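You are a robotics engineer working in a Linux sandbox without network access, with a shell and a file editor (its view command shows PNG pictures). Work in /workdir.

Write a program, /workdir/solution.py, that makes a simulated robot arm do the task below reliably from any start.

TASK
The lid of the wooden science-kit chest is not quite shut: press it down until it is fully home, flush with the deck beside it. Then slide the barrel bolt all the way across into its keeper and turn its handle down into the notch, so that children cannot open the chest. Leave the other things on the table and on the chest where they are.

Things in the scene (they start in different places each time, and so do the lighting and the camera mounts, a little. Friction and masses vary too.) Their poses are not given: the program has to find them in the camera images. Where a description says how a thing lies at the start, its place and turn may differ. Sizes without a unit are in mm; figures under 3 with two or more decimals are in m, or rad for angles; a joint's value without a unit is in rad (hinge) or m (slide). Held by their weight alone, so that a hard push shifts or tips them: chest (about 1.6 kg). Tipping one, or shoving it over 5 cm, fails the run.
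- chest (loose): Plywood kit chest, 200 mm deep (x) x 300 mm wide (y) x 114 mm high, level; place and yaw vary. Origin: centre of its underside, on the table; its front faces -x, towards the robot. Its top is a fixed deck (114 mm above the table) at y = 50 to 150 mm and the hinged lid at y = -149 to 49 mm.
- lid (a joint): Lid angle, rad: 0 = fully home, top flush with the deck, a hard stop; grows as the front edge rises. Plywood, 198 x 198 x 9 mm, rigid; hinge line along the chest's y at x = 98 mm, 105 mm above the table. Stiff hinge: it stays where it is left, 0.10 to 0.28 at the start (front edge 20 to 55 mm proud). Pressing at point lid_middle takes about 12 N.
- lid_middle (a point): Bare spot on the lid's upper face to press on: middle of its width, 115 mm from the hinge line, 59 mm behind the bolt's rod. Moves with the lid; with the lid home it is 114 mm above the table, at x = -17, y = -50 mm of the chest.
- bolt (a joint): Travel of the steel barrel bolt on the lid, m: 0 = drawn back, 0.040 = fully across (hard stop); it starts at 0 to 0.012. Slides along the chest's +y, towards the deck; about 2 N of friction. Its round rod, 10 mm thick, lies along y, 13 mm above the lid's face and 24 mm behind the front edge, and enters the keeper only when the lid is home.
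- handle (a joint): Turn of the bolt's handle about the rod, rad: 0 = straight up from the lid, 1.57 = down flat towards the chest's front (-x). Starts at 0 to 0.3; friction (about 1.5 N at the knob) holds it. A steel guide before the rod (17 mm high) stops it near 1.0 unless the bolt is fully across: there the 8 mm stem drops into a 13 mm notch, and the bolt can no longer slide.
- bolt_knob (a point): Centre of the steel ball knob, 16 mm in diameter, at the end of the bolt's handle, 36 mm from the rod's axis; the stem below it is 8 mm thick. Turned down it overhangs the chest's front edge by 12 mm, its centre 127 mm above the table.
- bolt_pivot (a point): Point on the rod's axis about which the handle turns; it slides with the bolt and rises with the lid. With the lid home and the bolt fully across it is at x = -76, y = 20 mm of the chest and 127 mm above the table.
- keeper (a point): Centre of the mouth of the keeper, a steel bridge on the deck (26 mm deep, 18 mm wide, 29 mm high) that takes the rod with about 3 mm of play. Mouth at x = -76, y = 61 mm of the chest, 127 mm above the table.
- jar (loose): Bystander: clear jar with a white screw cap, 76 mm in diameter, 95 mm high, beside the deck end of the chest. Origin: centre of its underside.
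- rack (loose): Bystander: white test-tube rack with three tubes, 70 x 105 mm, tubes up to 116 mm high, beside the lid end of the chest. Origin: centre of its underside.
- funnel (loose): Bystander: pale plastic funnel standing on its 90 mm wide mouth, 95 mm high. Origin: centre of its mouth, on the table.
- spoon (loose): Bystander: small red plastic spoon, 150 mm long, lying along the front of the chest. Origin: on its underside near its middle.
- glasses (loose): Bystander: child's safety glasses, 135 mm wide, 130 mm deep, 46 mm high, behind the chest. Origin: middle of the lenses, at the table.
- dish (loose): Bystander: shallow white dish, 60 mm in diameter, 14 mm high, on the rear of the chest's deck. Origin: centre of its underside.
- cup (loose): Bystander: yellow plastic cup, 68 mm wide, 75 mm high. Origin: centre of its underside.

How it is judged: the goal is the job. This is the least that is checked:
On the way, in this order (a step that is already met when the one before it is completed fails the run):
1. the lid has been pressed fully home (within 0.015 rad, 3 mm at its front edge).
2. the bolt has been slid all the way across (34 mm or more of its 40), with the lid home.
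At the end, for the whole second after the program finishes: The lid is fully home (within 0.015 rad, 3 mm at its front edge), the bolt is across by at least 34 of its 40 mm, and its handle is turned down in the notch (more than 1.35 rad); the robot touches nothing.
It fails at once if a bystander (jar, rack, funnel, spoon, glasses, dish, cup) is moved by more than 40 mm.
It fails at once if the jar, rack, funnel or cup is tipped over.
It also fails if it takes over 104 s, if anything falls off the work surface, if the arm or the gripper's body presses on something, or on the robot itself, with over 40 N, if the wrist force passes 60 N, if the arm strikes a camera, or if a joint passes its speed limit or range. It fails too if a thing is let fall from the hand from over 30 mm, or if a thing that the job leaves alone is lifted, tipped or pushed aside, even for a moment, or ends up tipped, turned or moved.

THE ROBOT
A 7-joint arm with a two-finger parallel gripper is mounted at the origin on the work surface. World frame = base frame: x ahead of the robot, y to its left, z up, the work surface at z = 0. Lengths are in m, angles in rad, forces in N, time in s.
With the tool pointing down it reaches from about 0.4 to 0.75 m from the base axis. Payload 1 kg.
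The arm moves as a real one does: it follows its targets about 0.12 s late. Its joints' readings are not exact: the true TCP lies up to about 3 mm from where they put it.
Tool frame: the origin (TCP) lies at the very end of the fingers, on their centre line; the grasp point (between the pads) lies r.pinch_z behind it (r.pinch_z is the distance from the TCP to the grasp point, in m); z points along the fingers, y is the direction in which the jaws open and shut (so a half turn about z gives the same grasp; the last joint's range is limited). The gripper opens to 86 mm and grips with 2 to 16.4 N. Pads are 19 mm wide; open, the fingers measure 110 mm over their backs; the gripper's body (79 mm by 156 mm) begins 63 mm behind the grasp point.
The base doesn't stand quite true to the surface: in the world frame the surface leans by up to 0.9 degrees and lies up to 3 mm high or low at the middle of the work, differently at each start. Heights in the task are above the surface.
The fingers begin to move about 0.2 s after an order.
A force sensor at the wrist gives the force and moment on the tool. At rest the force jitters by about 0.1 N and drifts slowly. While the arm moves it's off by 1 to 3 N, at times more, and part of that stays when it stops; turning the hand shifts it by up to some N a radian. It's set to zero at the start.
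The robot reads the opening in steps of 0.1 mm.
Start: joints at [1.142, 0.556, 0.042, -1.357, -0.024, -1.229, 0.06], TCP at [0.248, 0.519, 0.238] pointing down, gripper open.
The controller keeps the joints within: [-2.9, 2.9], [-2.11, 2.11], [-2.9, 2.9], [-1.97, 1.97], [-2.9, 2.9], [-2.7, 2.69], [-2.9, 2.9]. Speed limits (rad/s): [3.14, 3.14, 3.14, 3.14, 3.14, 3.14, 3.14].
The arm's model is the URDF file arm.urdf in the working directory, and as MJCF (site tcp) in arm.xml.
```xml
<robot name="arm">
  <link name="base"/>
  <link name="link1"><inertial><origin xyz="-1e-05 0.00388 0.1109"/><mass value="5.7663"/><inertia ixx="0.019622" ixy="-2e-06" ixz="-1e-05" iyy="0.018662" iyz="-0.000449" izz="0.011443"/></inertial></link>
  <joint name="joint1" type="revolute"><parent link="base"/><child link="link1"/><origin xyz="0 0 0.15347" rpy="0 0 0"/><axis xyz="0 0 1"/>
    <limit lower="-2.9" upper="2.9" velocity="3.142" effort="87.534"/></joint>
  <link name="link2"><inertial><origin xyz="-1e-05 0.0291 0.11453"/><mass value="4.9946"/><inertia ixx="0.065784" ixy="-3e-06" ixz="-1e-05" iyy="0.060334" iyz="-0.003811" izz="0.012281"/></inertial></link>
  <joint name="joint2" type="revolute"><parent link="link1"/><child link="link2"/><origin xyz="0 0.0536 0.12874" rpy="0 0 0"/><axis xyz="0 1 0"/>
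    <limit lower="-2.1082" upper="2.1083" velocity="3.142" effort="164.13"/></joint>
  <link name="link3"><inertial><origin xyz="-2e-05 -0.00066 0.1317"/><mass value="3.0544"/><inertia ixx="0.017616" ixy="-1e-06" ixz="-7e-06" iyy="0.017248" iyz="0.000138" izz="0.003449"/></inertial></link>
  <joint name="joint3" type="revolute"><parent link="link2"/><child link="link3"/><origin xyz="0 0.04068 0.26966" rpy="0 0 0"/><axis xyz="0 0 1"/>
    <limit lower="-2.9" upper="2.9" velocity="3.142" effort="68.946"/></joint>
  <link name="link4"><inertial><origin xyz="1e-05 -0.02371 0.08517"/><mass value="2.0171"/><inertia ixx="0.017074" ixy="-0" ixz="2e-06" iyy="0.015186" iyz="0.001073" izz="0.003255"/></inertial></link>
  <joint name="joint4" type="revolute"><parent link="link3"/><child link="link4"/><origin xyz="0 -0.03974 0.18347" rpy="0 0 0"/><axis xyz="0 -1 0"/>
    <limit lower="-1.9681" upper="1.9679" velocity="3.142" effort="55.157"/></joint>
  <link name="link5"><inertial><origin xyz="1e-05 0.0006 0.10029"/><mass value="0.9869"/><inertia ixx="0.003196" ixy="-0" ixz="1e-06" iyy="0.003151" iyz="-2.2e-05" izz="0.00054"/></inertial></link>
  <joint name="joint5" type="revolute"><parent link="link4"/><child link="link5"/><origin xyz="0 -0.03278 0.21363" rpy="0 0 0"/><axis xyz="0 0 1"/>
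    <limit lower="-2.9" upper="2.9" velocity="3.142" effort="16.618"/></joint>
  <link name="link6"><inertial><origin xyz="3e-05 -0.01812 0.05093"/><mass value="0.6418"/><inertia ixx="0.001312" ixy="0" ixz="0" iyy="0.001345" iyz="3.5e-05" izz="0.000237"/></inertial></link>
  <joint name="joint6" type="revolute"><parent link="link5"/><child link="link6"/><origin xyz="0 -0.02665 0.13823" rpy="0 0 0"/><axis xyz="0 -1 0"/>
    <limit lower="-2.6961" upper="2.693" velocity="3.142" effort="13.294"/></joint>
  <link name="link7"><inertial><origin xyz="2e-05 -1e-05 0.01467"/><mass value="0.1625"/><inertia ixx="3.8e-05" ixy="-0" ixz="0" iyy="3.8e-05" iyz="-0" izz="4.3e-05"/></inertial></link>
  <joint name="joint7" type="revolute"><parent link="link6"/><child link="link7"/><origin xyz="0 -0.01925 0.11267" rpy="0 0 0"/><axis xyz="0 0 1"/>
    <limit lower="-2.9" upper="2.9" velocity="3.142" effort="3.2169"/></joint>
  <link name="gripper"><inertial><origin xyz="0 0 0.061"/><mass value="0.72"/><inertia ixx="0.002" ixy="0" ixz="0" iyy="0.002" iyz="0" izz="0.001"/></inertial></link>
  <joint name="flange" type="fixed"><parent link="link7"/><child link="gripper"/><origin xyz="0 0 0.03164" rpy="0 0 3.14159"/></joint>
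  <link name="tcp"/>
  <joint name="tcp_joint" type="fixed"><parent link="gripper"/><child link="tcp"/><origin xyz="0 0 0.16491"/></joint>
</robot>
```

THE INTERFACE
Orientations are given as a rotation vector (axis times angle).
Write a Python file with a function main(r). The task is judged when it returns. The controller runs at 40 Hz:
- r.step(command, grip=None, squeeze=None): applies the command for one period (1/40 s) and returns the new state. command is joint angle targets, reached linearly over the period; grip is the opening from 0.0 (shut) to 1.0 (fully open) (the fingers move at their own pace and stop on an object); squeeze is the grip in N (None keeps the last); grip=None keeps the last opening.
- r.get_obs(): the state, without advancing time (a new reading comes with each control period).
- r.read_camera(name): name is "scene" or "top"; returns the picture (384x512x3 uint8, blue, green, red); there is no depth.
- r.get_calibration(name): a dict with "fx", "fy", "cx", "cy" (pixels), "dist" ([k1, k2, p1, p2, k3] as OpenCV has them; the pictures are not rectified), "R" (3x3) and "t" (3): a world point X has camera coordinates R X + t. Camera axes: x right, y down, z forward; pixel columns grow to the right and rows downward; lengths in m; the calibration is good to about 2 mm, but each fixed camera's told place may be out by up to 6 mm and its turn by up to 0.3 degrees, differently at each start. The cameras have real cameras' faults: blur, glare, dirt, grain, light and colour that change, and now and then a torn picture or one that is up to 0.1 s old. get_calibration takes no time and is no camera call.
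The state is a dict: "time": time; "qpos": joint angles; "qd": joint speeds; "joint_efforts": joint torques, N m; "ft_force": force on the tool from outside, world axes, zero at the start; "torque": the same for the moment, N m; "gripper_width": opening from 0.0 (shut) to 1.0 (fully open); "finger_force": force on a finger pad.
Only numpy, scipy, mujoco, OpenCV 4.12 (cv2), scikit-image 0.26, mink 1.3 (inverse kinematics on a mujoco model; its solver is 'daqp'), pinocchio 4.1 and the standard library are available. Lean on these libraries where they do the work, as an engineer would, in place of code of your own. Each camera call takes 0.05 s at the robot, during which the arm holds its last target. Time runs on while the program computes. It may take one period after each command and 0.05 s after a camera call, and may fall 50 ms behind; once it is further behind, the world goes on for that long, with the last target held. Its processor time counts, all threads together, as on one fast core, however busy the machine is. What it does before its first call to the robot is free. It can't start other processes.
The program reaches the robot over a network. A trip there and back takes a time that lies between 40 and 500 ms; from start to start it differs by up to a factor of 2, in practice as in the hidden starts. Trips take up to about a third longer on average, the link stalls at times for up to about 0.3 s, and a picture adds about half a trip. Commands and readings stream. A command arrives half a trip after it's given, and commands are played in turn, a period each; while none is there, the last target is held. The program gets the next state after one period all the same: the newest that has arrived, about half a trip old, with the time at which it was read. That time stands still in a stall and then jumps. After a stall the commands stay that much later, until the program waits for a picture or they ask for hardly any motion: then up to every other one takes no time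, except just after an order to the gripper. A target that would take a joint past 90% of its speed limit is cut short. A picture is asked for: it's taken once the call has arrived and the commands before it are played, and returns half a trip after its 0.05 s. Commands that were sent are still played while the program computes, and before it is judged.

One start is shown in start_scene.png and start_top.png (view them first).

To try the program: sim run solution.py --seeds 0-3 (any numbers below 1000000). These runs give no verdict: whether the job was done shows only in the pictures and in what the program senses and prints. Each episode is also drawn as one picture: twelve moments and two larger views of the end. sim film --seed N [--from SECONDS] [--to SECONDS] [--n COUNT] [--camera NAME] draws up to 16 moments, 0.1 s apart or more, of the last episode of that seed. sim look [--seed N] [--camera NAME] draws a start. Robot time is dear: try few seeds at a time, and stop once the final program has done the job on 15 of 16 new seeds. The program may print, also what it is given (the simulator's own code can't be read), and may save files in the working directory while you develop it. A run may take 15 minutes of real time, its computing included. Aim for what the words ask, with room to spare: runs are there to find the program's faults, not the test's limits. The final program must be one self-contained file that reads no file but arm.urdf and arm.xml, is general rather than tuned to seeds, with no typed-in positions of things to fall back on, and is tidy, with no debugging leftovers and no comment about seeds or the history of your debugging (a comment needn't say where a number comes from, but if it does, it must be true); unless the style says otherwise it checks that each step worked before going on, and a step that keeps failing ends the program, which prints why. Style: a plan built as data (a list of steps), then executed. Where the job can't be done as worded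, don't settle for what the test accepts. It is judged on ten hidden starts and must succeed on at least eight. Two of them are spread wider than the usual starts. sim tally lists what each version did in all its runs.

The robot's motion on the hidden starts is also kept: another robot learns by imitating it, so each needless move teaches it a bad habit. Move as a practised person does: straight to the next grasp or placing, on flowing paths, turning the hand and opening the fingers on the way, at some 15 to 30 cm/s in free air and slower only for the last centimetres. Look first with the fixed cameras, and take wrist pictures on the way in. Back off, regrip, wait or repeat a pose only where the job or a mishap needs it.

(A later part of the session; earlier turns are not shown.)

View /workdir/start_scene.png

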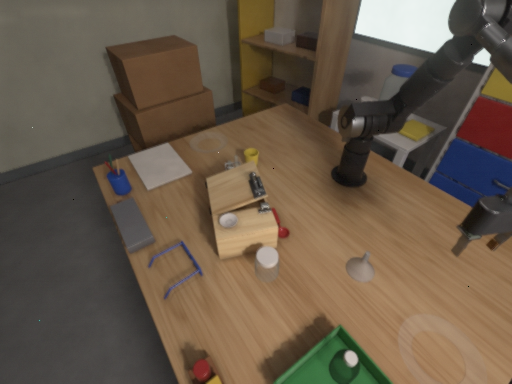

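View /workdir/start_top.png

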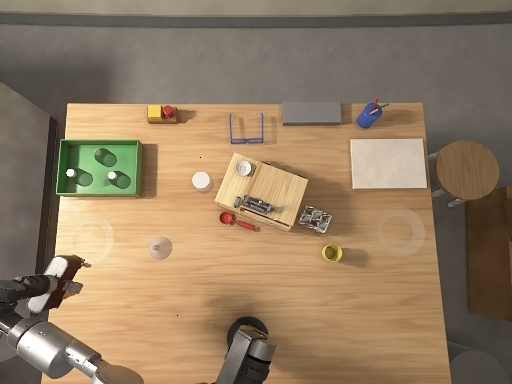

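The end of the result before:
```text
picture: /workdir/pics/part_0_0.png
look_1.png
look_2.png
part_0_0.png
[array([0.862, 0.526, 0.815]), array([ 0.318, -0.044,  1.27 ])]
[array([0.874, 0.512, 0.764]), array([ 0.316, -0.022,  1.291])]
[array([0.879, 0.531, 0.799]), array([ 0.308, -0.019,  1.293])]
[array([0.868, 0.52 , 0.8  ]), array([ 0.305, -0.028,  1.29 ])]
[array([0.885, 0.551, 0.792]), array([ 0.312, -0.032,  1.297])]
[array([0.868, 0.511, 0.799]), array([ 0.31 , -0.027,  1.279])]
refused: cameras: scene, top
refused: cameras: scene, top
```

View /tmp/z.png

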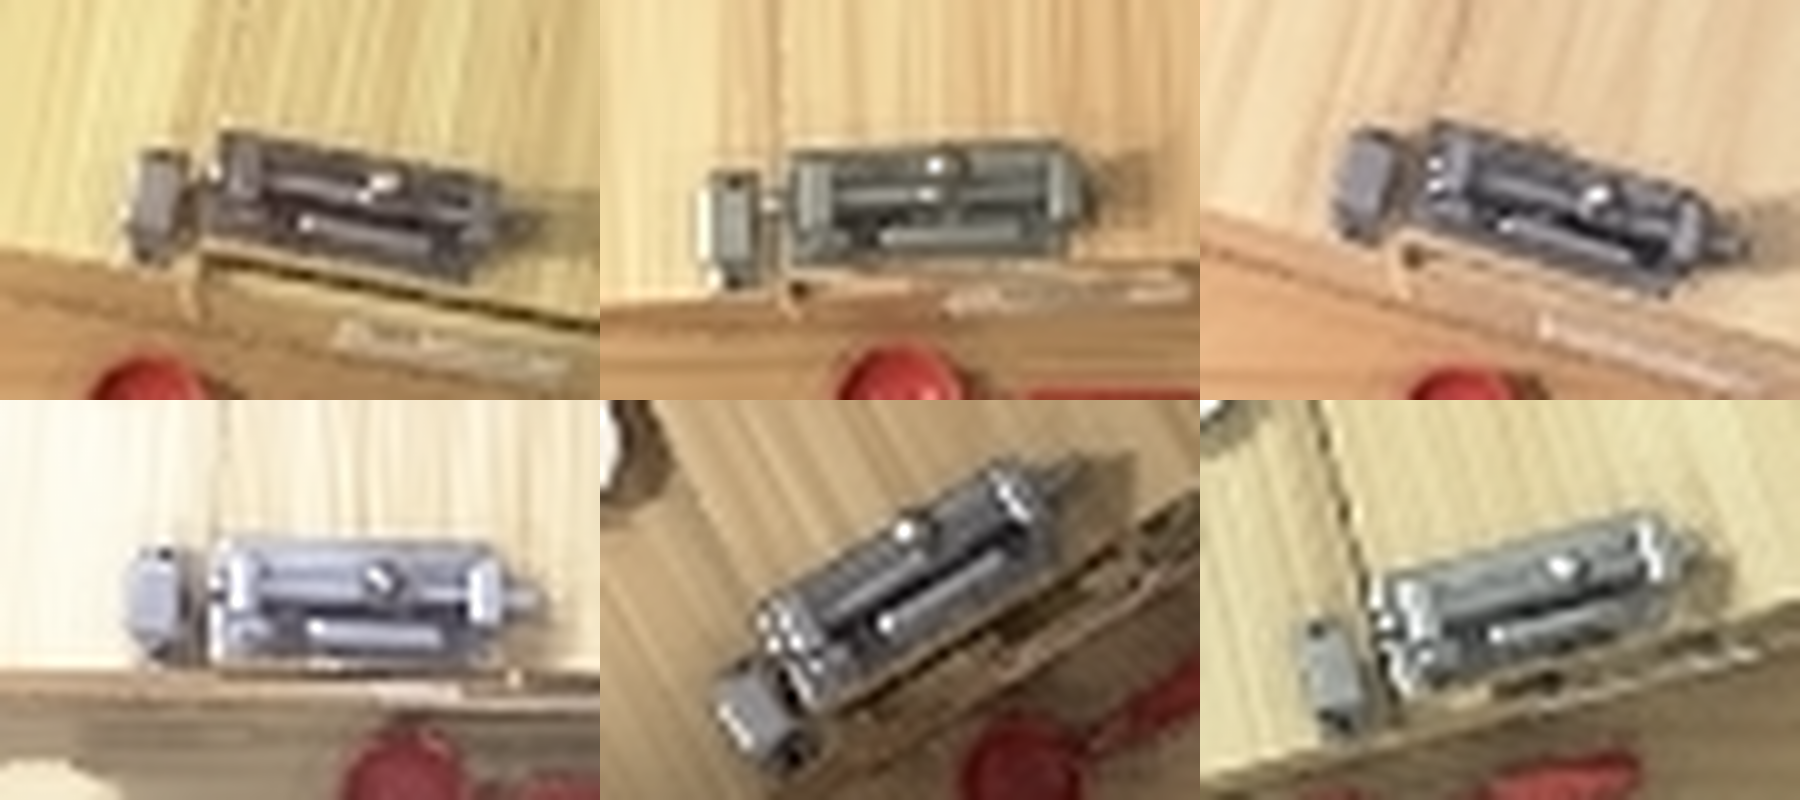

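```bash
cd /workdir; cat > vis.py <<'E'
import cv2, numpy as np
from scipy import ndimage
cv2.setNumThreads(1)
HALF_X, HALF_Y, TOP = 0.100, 0.150, 0.114
HINGE = np.array([0.098, 0.0, 0.105])
PLATE = ((-0.098, -0.054), (-0.058, 0.047))

def to_world(points, on_lid, poses):
    """Chest points (lid home) -> world, for each pose row (x, y, z, yaw, lid)."""
    poses = np.atleast_2d(poses).astype(np.float32)
    x, y, z, yaw, lid = (poses[:, i, None] for i in range(5))
    px, py, pz = (points - HINGE).astype(np.float32).T
    c, s = 1 + (np.cos(lid) - 1) * on_lid, np.sin(lid) * on_lid
    px, pz = c * px + s * pz + np.float32(HINGE[0]), c * pz - s * px + np.float32(HINGE[2])
    c, s = np.cos(yaw), np.sin(yaw)
    return np.stack([x + c * px - s * py, y + s * px + c * py, z + pz], -1)

class View:
    def __init__(self, cal, pictures):
        self.R, self.t = np.float32(cal['R']), np.float32(cal['t'])
        self.f, self.c = np.float32([cal['fx'], cal['fy']]), np.float32([cal['cx'], cal['cy']])
        self.centre = -self.R.T @ self.t
        K = np.array([[cal['fx'], 0, cal['cx']], [0, cal['fy'], cal['cy']], [0, 0, 1]])
        image = np.mean(pictures, 0).astype(np.float32)
        maps = cv2.initUndistortRectifyMap(K, np.asarray(cal['dist']), None, K, image.shape[1::-1], cv2.CV_32FC1)
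        self.image = cv2.remap(image, *maps, cv2.INTER_CUBIC, borderMode=cv2.BORDER_REPLICATE).clip(0, 255)
        self.log = np.log(self.image + 15)
        warm = cv2.GaussianBlur(self.log[..., 2] - self.log[..., 0], (0, 0), 1.0)
        self.warm = warm
    def project(self, X):
        P = X @ self.R.T + self.t
        return P[..., :2] / P[..., 2:] * self.f + self.c
    def gradients(self, sigma):
        g = cv2.GaussianBlur(self.log, (0, 0), sigma)
        return cv2.Sobel(g, -1, 1, 0, ksize=1) * sigma, cv2.Sobel(g, -1, 0, 1, ksize=1) * sigma

def sample(image, uv):
    return cv2.remap(image, np.ascontiguousarray(uv, np.float32), None, cv2.INTER_LINEAR, borderMode=cv2.BORDER_REPLICATE)

def grid(xs, ys, z):
    return np.array([(x, y, z) for x in xs for y in ys])

def candidates(views, n=6):
    cell = 0.006
    xs, ys = np.arange(0.15, 0.90, cell), np.arange(-0.55, 0.55, cell)
    half = 36
    k = np.arange(-half, half + 1) * cell
    KX, KY = np.meshgrid(k, k, indexing='ij')
    best = []
    maps = {}
    for lid in (0.14, 0.24):
        z = TOP + 0.008 + 0.174 * np.sin(lid)
        X = np.stack(np.broadcast_arrays(xs[:, None], ys[None, :], z), -1)
        m = 0
        for v in views:
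            uv = v.project(X)
            w = sample(v.warm, uv)
            wood = np.median(w)
            m = m + np.clip((wood - w) / max(wood,0.15), 0.25, 0.8)
        maps[lid] = m.astype(np.float32)
    res = []
    for yaw in np.radians(np.arange(-70, 71, 7)):
        u = np.cos(yaw) * KX + np.sin(yaw) * KY - 0.076
        w = -np.sin(yaw) * KX + np.cos(yaw) * KY - 0.005
        box = lambda x0, x1, y0, y1: ((u > x0) & (u < x1) & (w > y0) & (w < y1)).astype(np.float32)
        steel = box(-0.096, -0.056, -0.058, 0.068)
        wood = box(-0.044, 0.0, -0.10, 0.09) + box(-0.096, -0.044, -0.13, -0.08) + box(-0.096, -0.044, 0.085, 0.13)+box(-0.13, -0.11, -0.08, 0.08)
        kern = steel / steel.sum() - wood / wood.sum()
        for lid, m in maps.items():
            res.append((cv2.filter2D(m, -1, kern), yaw, lid))
    S = np.array([r[0] for r in res]); top, arg = S.max(0), S.argmax(0)
    peaks = np.argwhere(top == ndimage.maximum_filter(top, 9))
    peaks = sorted(peaks, key=lambda p: -top[tuple(p)])[:n]
    out = []
    for i, j in peaks:
        _, yaw, lid = res[arg[i, j]]
        p = np.array([0, 0, 0, yaw, lid])
        p[:2] = np.array([xs[i], ys[j]]) - to_world(np.array([[-0.076, -0.005, TOP]]), 1, p)[0, 0, :2]
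        out.append((p, top[i, j]))
    return out

def edges(view, pose):
    """Visible edges of the chest as short pieces: end points and whether they ride on the lid."""
    c, s = np.cos(pose[3]), np.sin(pose[3])
    d = view.centre - pose[:3]
    ex, ey = c * d[0] + s * d[1], -s * d[0] + c * d[1]
    X, Y, T = HALF_X, HALF_Y, TOP
    (a, b), (e, f) = PLATE
    E = [((X, 0.05, T), (X, Y, T), 0, 1), ((X, Y, T), (-X, Y, T), 0, 1), ((-X, Y, T), (-X, 0.05, T), 0, 1),
         ((0.098, -0.149, T), (-X, -0.149, T), 1, 1), ((-X, -0.149, T), (-X, -0.065, T), 1, 1),
         ((0.098, -0.149, T), (0.098, 0.049, T), 1, 0.5),
         ((b, e, T+.002), (b, f, T+.002), 1, 1.5), ((a, e, T+.002), (a, f, T+.002), 1, 1.5),
         ((a, e, T+.002), (b, e, T+.002), 1, 1), ((a, f, T+.002), (b, f, T+.002), 1, 1)]
    if ey > 0.25:
        E += [((X, Y, 0), (-X, Y, 0), 0, 1), ((X, Y, 0), (X, Y, T), 0, 1), ((-X, Y, 0), (-X, Y, T), 0, 1),
              ((0.03, 0.049, 0.105), (-X, 0.049, 0.105), 1, 0.7), ((0.03, 0.05, T), (-0.05, 0.05, T), 0, 0.7)]
    if ex > 0.2:
        E += [((X, Y, 0), (X, -Y, 0), 0, 1), ((X, -Y, 0), (X, -Y, 0.105), 0, 1)]
    if ex < -0.15:
        E += [((-X, Y, 0), (-X, -Y, 0), 0, 0.5)]
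    pts, lid, wt = [], [], []
    for p, q, on, w in E:
        p, q = np.array(p), np.array(q)
        n = max(1, round(np.linalg.norm(q - p) / 0.04))
        t = (np.arange(n * 6) + 0.5) / (n * 6)
        pts.append(p + t[:, None] * (q - p)); lid += [on] * (n * 6); wt += [w] * n
    return np.vstack(pts), np.float32(lid), np.float32(wt)

def edge_score(view, grads, model, poses, shift=0):
    pts, lid, wt = model
    uv = view.project(to_world(pts, lid, poses)) + shift
    n = len(uv)
    ends = uv.reshape(n, -1, 6, 2)
    d = ends[:, :, -1] - ends[:, :, 0]
    d /= np.linalg.norm(d, axis=-1, keepdims=True)
    gx, gy = (cv2.resize(sample(g, uv), (len(wt), n), interpolation=cv2.INTER_AREA) for g in grads)
    g = gx * d[..., 1:] - gy * d[..., :1]
    m = g.mean(-1, keepdims=True)
    strength = np.sqrt(m[..., 0] ** 2 + 4 * ((g - m) ** 2).sum(-1))
    return np.log1p(strength / 0.06) @ wt

def maximise(score, start, spread, rng, rounds, count=100):
    mean, cov = np.array(start, float), np.diag(np.square(spread))
    for _ in range(rounds):
        P = rng.multivariate_normal(mean, cov, count, method='cholesky')
        elite = P[np.argsort(-score(P))[:count // 6]]
        d = elite - mean
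        mean, cov = elite.mean(0), 0.45 * cov + 0.55 * (0.5*np.cov(elite.T)+0.5*d.T @ d / len(d))
    return mean, score(mean[None])[0]

def fit(views):
    rng = np.random.default_rng(0)
    grads = [v.gradients(2.0) for v in views]
    fits = []
    for p, sc in candidates(views, 4):
        models = [edges(v, p) for v in views]
        def score(P):
            return sum(edge_score(v, g, m, P) for v, g, m in zip(views, grads, models)) - 0.5*(P[:,2]/0.004)**2- 0.5*((P[:,4]-.19)/0.07)**2
        fits.append(maximise(score, p, [.008, .008, .002, .08, .05], rng, 7,72) + (sc,))
    fits.sort(key=lambda f: -f[1]-60*f[2])
    p = fits[0][0]
    models = [edges(v, p) for v in views]
    # state: yaw, lid, shift of each picture
    z = np.r_[p[3], p[4], np.zeros(4)]
    for sigma, spread in ((1.4, [.02, .025, 1, 1, 1, 1]), (0.8, [.007, .01, .4, .4, .4, .4])):
        grads = [v.gradients(sigma) for v in views]
        def score(Z):
            P = np.c_[np.tile(p[:3], (len(Z), 1)), Z[:, :2]]
            return sum(edge_score(v, g, m, P, Z[:, None, 2+2*i:4+2*i].astype(np.float32)) for i, (v, g, m) in enumerate(zip(views, grads, models)))
        z, s = maximise(score, z, spread, rng, 10)
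    p = np.r_[p[:3], z[:2]]
    return p, z[2:].reshape(2, 2), s, fits
E
cat > t1.py <<'E'
import pickle,glob,time
from vis import *
np.set_printoptions(precision=3,suppress=True,linewidth=200)
out=[[],[]];res={}
for f in sorted(glob.glob('data/s*.pkl')):
    d=pickle.load(open(f,'rb'));t=time.process_time()
    V=[View(d['cal'][n],d[n][:1]) for n in('top','scene')]
    p,sh,s,fits=fit(V);t=time.process_time()-t
    print(f,p,sh.ravel(),round(s,1),[(round(float(a[1])),round(float(a[2]),2)) for a in fits],round(t,2))
    res[f]=(p,sh)
    for i,v in enumerate(V):
        c=v.project(p[:3]+[0,0,.08]).astype(int);K=4
        im=cv2.resize(v.image.astype(np.uint8)[c[1]-55:c[1]+55,c[0]-60:c[0]+60],None,fx=K,fy=K,interpolation=cv2.INTER_CUBIC)
        m=edges(v,p)
        for u in v.project(to_world(m[0],m[1],p))[0]+sh[i]:
            u=(u-c+[60,55]+.5)*K-.5; cv2.circle(im,tuple(np.round(u).astype(int)),1,(255,0,0),-1)
        out[i].append(im)
for i,n in enumerate(('top','scene')):
    cv2.imwrite('/tmp/%s.png'%n,cv2.vconcat([cv2.hconcat(out[i][k:k+4]) for k in range(0,16,4)]))
pickle.dump(res,open('/tmp/res.pkl','wb'))
E
OMP_NUM_THREADS=1 OPENBLAS_NUM_THREADS=1 python t1.py
```

View /tmp/top.png

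View /tmp/scene.png

```text
data/s00.pkl [ 0.563 -0.023  0.003 -0.354  0.213] [ 0.606 -1.521  0.314 -2.057] 106.8 [(120, 0.71), (71, 0.55), (64, 0.55), (51, 0.6)] 0.31
data/s01.pkl [ 0.583 -0.018 -0.001  0.153  0.14 ] [-0.432  0.973 -1.186 -0.291] 107.5 [(129, 0.75), (98, 0.56), (73, 0.56), (55, 0.61)] 0.33
data/s02.pkl [ 0.607  0.048  0.    -0.072  0.194] [ 0.898 -0.7    1.689 -0.304] 123.8 [(137, 0.63), (86, 0.53), (69, 0.62), (65, 0.54)] 0.32
data/s03.pkl [ 0.616 -0.113 -0.001  0.2    0.111] [-0.045  0.213  0.446  0.658] 117.2 [(137, 0.78), (93, 0.56), (66, 0.68), (59, 0.66)] 0.32
data/s04.pkl [ 0.608 -0.066  0.    -0.17   0.204] [-0.36   0.513 -0.251 -0.193] 117.9 [(135, 0.69), (107, 0.56), (63, 0.73), (73, 0.52)] 0.31
data/s05.pkl [ 0.522  0.102  0.    -0.044  0.105] [-0.391 -0.175 -0.396 -0.219] 107.1 [(121, 0.84), (88, 0.49), (83, 0.52), (62, 0.67)] 0.31
data/s06.pkl [0.535 0.037 0.    0.005 0.277] [-0.523  2.221  0.475  0.486] 109.2 [(125, 0.75), (76, 0.5), (67, 0.53), (62, 0.52)] 0.29
data/s07.pkl [0.507 0.019 0.001 0.069 0.164] [ 0.056 -0.76   0.349  0.514] 123.7 [(143, 0.8), (64, 0.63), (65, 0.53), (55, 0.53)] 0.28
data/s08.pkl [ 0.469  0.204 -0.001  0.571  0.262] [0.503 1.547 0.135 0.441] 98.9 [(111, 0.9), (100, 0.53), (92, 0.55), (71, 0.72)] 0.28
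data/s09.pkl [ 0.55  -0.061  0.002  0.166  0.213] [ 0.764 -0.991  1.282 -0.501] 114.7 [(135, 0.51), (69, 0.52), (57, 0.51), (54, 0.51)] 0.33
data/s10.pkl [ 0.605 -0.039  0.001 -0.252  0.192] [-0.108 -0.104  0.48   1.139] 116.5 [(136, 0.88), (68, 0.71), (69, 0.53), (63, 0.53)] 0.29
data/s11.pkl [ 0.494 -0.043  0.001 -0.338  0.098] [-1.194  1.281 -0.213  0.318] 81.2 [(96, 0.59), (64, 0.47), (43, 0.5), (42, 0.51)] 0.33
data/s12.pkl [ 0.487  0.106  0.001 -0.159  0.125] [-0.62   0.107 -0.647 -0.416] 106.8 [(128, 0.63), (96, 0.54), (68, 0.5), (53, 0.64)] 0.3
data/s13.pkl [ 0.622  0.098  0.001 -0.328  0.112] [-0.185 -1.344  0.084 -0.773] 97.1 [(113, 0.91), (63, 0.58), (62, 0.58), (60, 0.54)] 0.29
data/s14.pkl [ 0.53  -0.099 -0.001  0.272  0.226] [-0.7    0.414 -0.471  0.92 ] 108.1 [(124, 0.77), (102, 0.52), (69, 0.68), (50, 0.52)] 0.3
data/s15.pkl [ 0.565  0.05   0.    -0.305  0.167] [-0.329 -0.085 -0.24  -0.271] 105.6 [(121, 0.87), (87, 0.52), (61, 0.55), (56, 0.64)] 0.29
```

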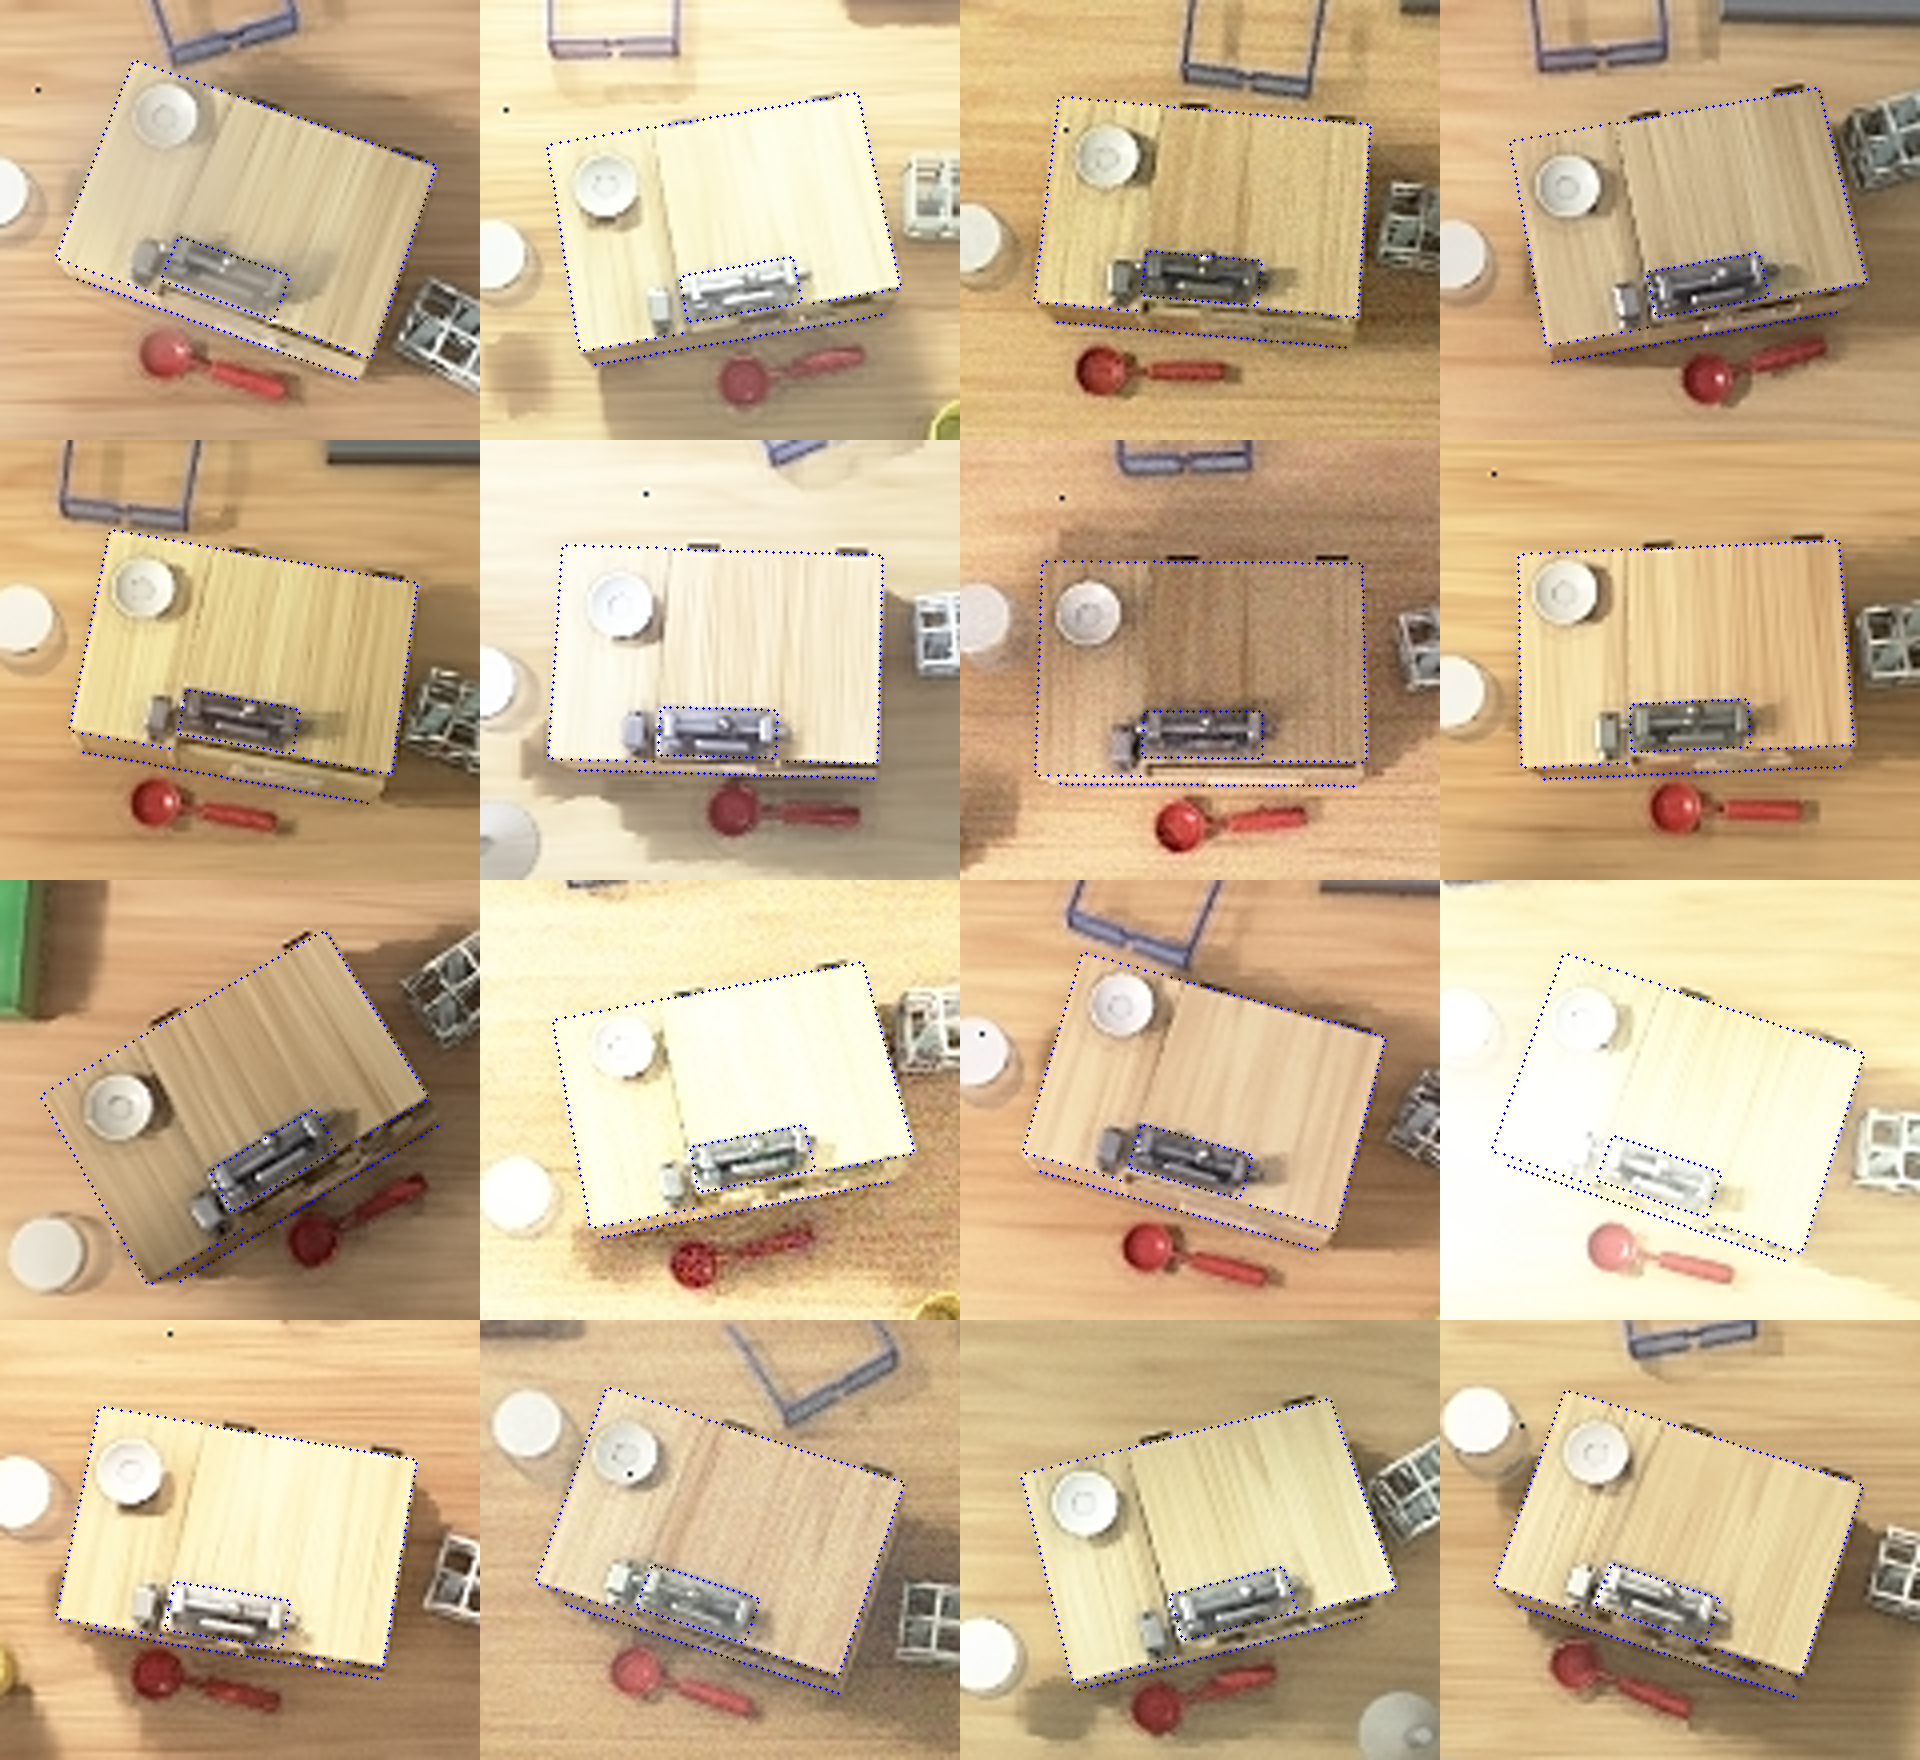

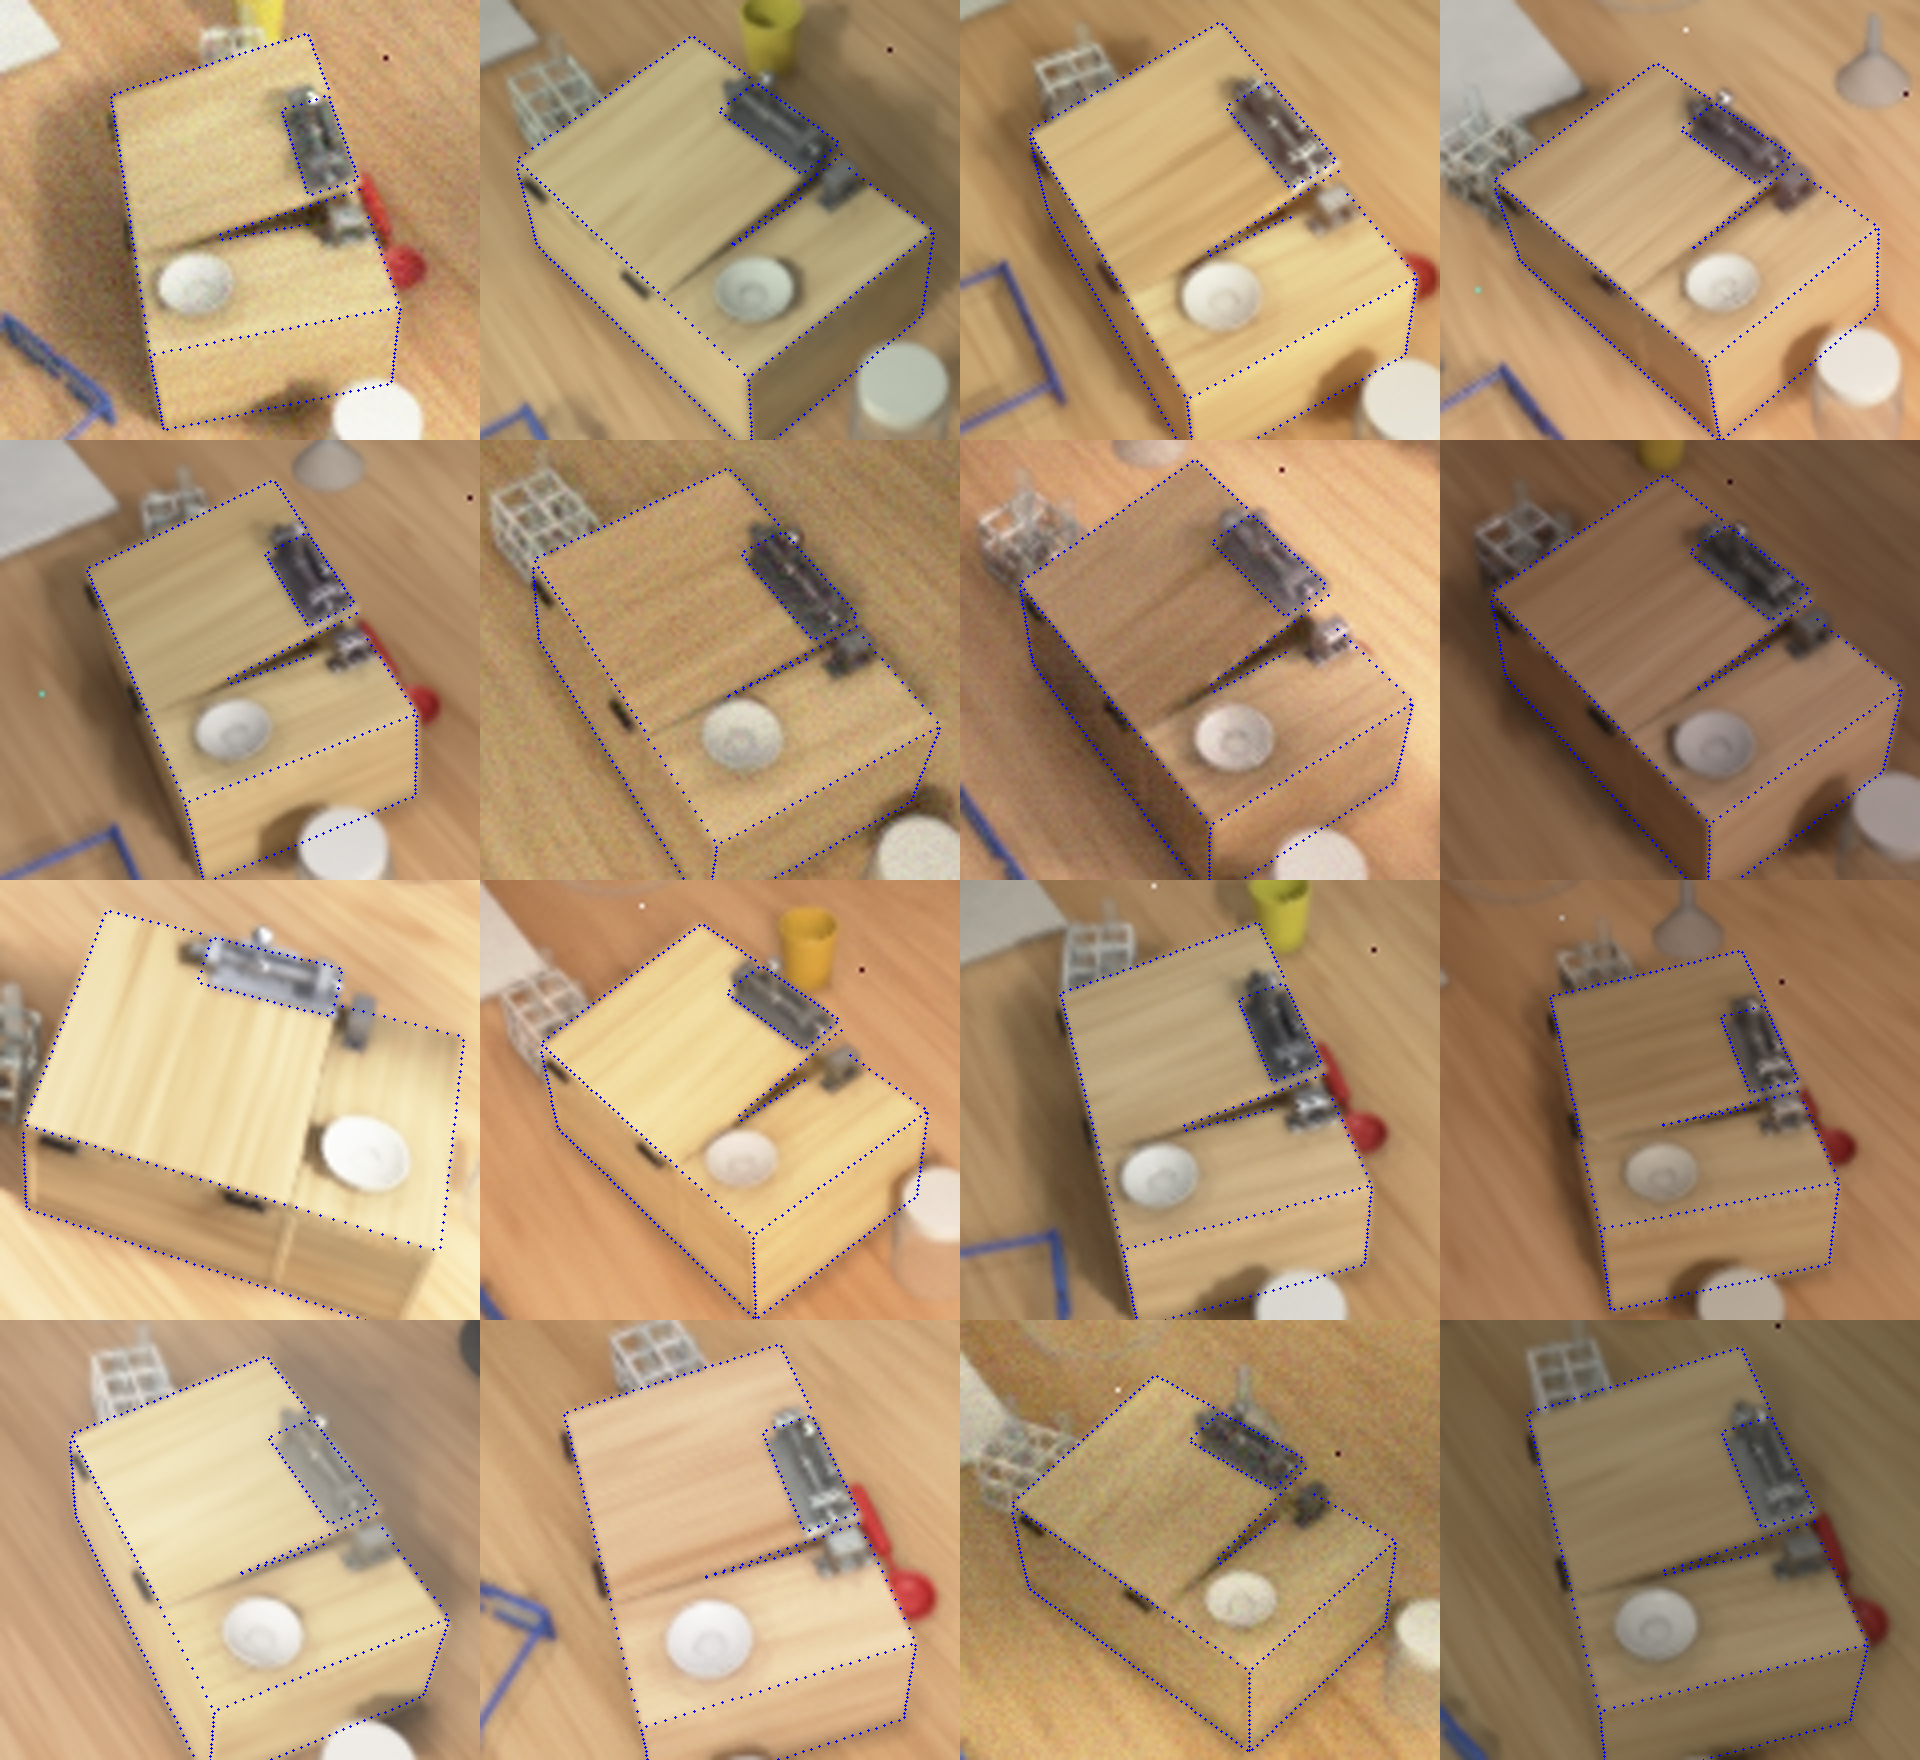

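```bash
cd /workdir; cat > t2.py <<'E'
import pickle,glob,time
from vis import *
from scipy.optimize import least_squares
np.set_printoptions(precision=1,suppress=True,linewidth=200)
res=pickle.load(open('/tmp/res.pkl','rb'))
xs=np.arange(-0.03,-0.115,-.00025);ys=np.arange(0.09,-0.09,-.00025)
def rect(v,p,sh,z,lid=1,xs=xs,ys=ys):
    g=grid(xs,ys,z)
    uv=(v.project(to_world(g,lid,p))[0]+sh).reshape(len(xs),len(ys),2).astype(np.float32)
    return cv2.remap(v.image,uv,None,cv2.INTER_CUBIC)
A=[];K=[]
for f,(p,sh) in res.items():
    d=pickle.load(open(f,'rb'))
    V=[View(d['cal'][n],d[n][:1]) for n in('top','scene')]
    A.append([rect(V[0],p,sh[0],.116),rect(V[0],p,sh[0],.131),rect(V[0],p,sh[0],.162),rect(V[0],p,sh[0],.13,0)])
    K.append(rect(V[0],p,sh[0],.162,xs=np.arange(-.05,-.11,-.0002),ys=np.arange(.02,-.05,-.0002)))
    c=p[:3]+[0,0,.1]; uv=[v.project(c)+s for v,s in zip(V,sh)]
    o=[least_squares(lambda x:v.project(c+np.r_[x,0]/1e3)-u,[0,0],diff_step=None,x_scale=1).x for v,u in zip(V,uv)]
    print(f,o[0]-o[1])
M=np.mean(A,0)
o=[]
for m in M:
    m=((m-m.min())/(m.max()-m.min())*255).astype(np.uint8).copy()
    for x in range(-110,-30,10): cv2.line(m,(0,(-30-x)*4),(12,(-30-x)*4),(0,0,255)); cv2.putText(m,str(x),(14,(-30-x)*4+4),0,.4,(0,0,255))
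    for y in range(-80,90,10): cv2.line(m,((90-y)*4,0),((90-y)*4,340),(0,0,255) if y==0 else (255,200,0)) if y%20==0 else 0; cv2.putText(m,str(y),((90-y)*4-8,22),0,.4,(0,0,255))
    o.append(m)
cv2.imwrite('/tmp/z.png',cv2.vconcat([cv2.hconcat(o[:2]),cv2.hconcat(o[2:])]))
K=[k.clip(0,255).astype(np.uint8) for k in K]
for k in K: cv2.rectangle(k,(140,130),(200,183),(0,0,255))
cv2.imwrite('/tmp/k.png',cv2.vconcat([cv2.hconcat(K[i:i+4]) for i in range(0,16,4)]))
E
python t2.py
```

View /tmp/z.png

View /tmp/k.png

```text
data/s00.pkl [11.7  5.5]
data/s01.pkl [-6.3  5.1]
data/s02.pkl [ 8.1 -5.5]
data/s03.pkl [-1.1 -3.7]
data/s04.pkl [-2.3  2.7]
data/s05.pkl [0.1 2.9]
data/s06.pkl [-8.3 -0.9]
data/s07.pkl [ 2.5 -2.7]
data/s08.pkl [-6.6 -3.6]
data/s09.pkl [ 8.9 -3.3]
data/s10.pkl [-0.8 -5.2]
data/s11.pkl [-6.4  3.6]
data/s12.pkl [-1.2  4.9]
data/s13.pkl [7.2 3. ]
data/s14.pkl [-5.6 -0.7]
data/s15.pkl [0.3 2.6]
```

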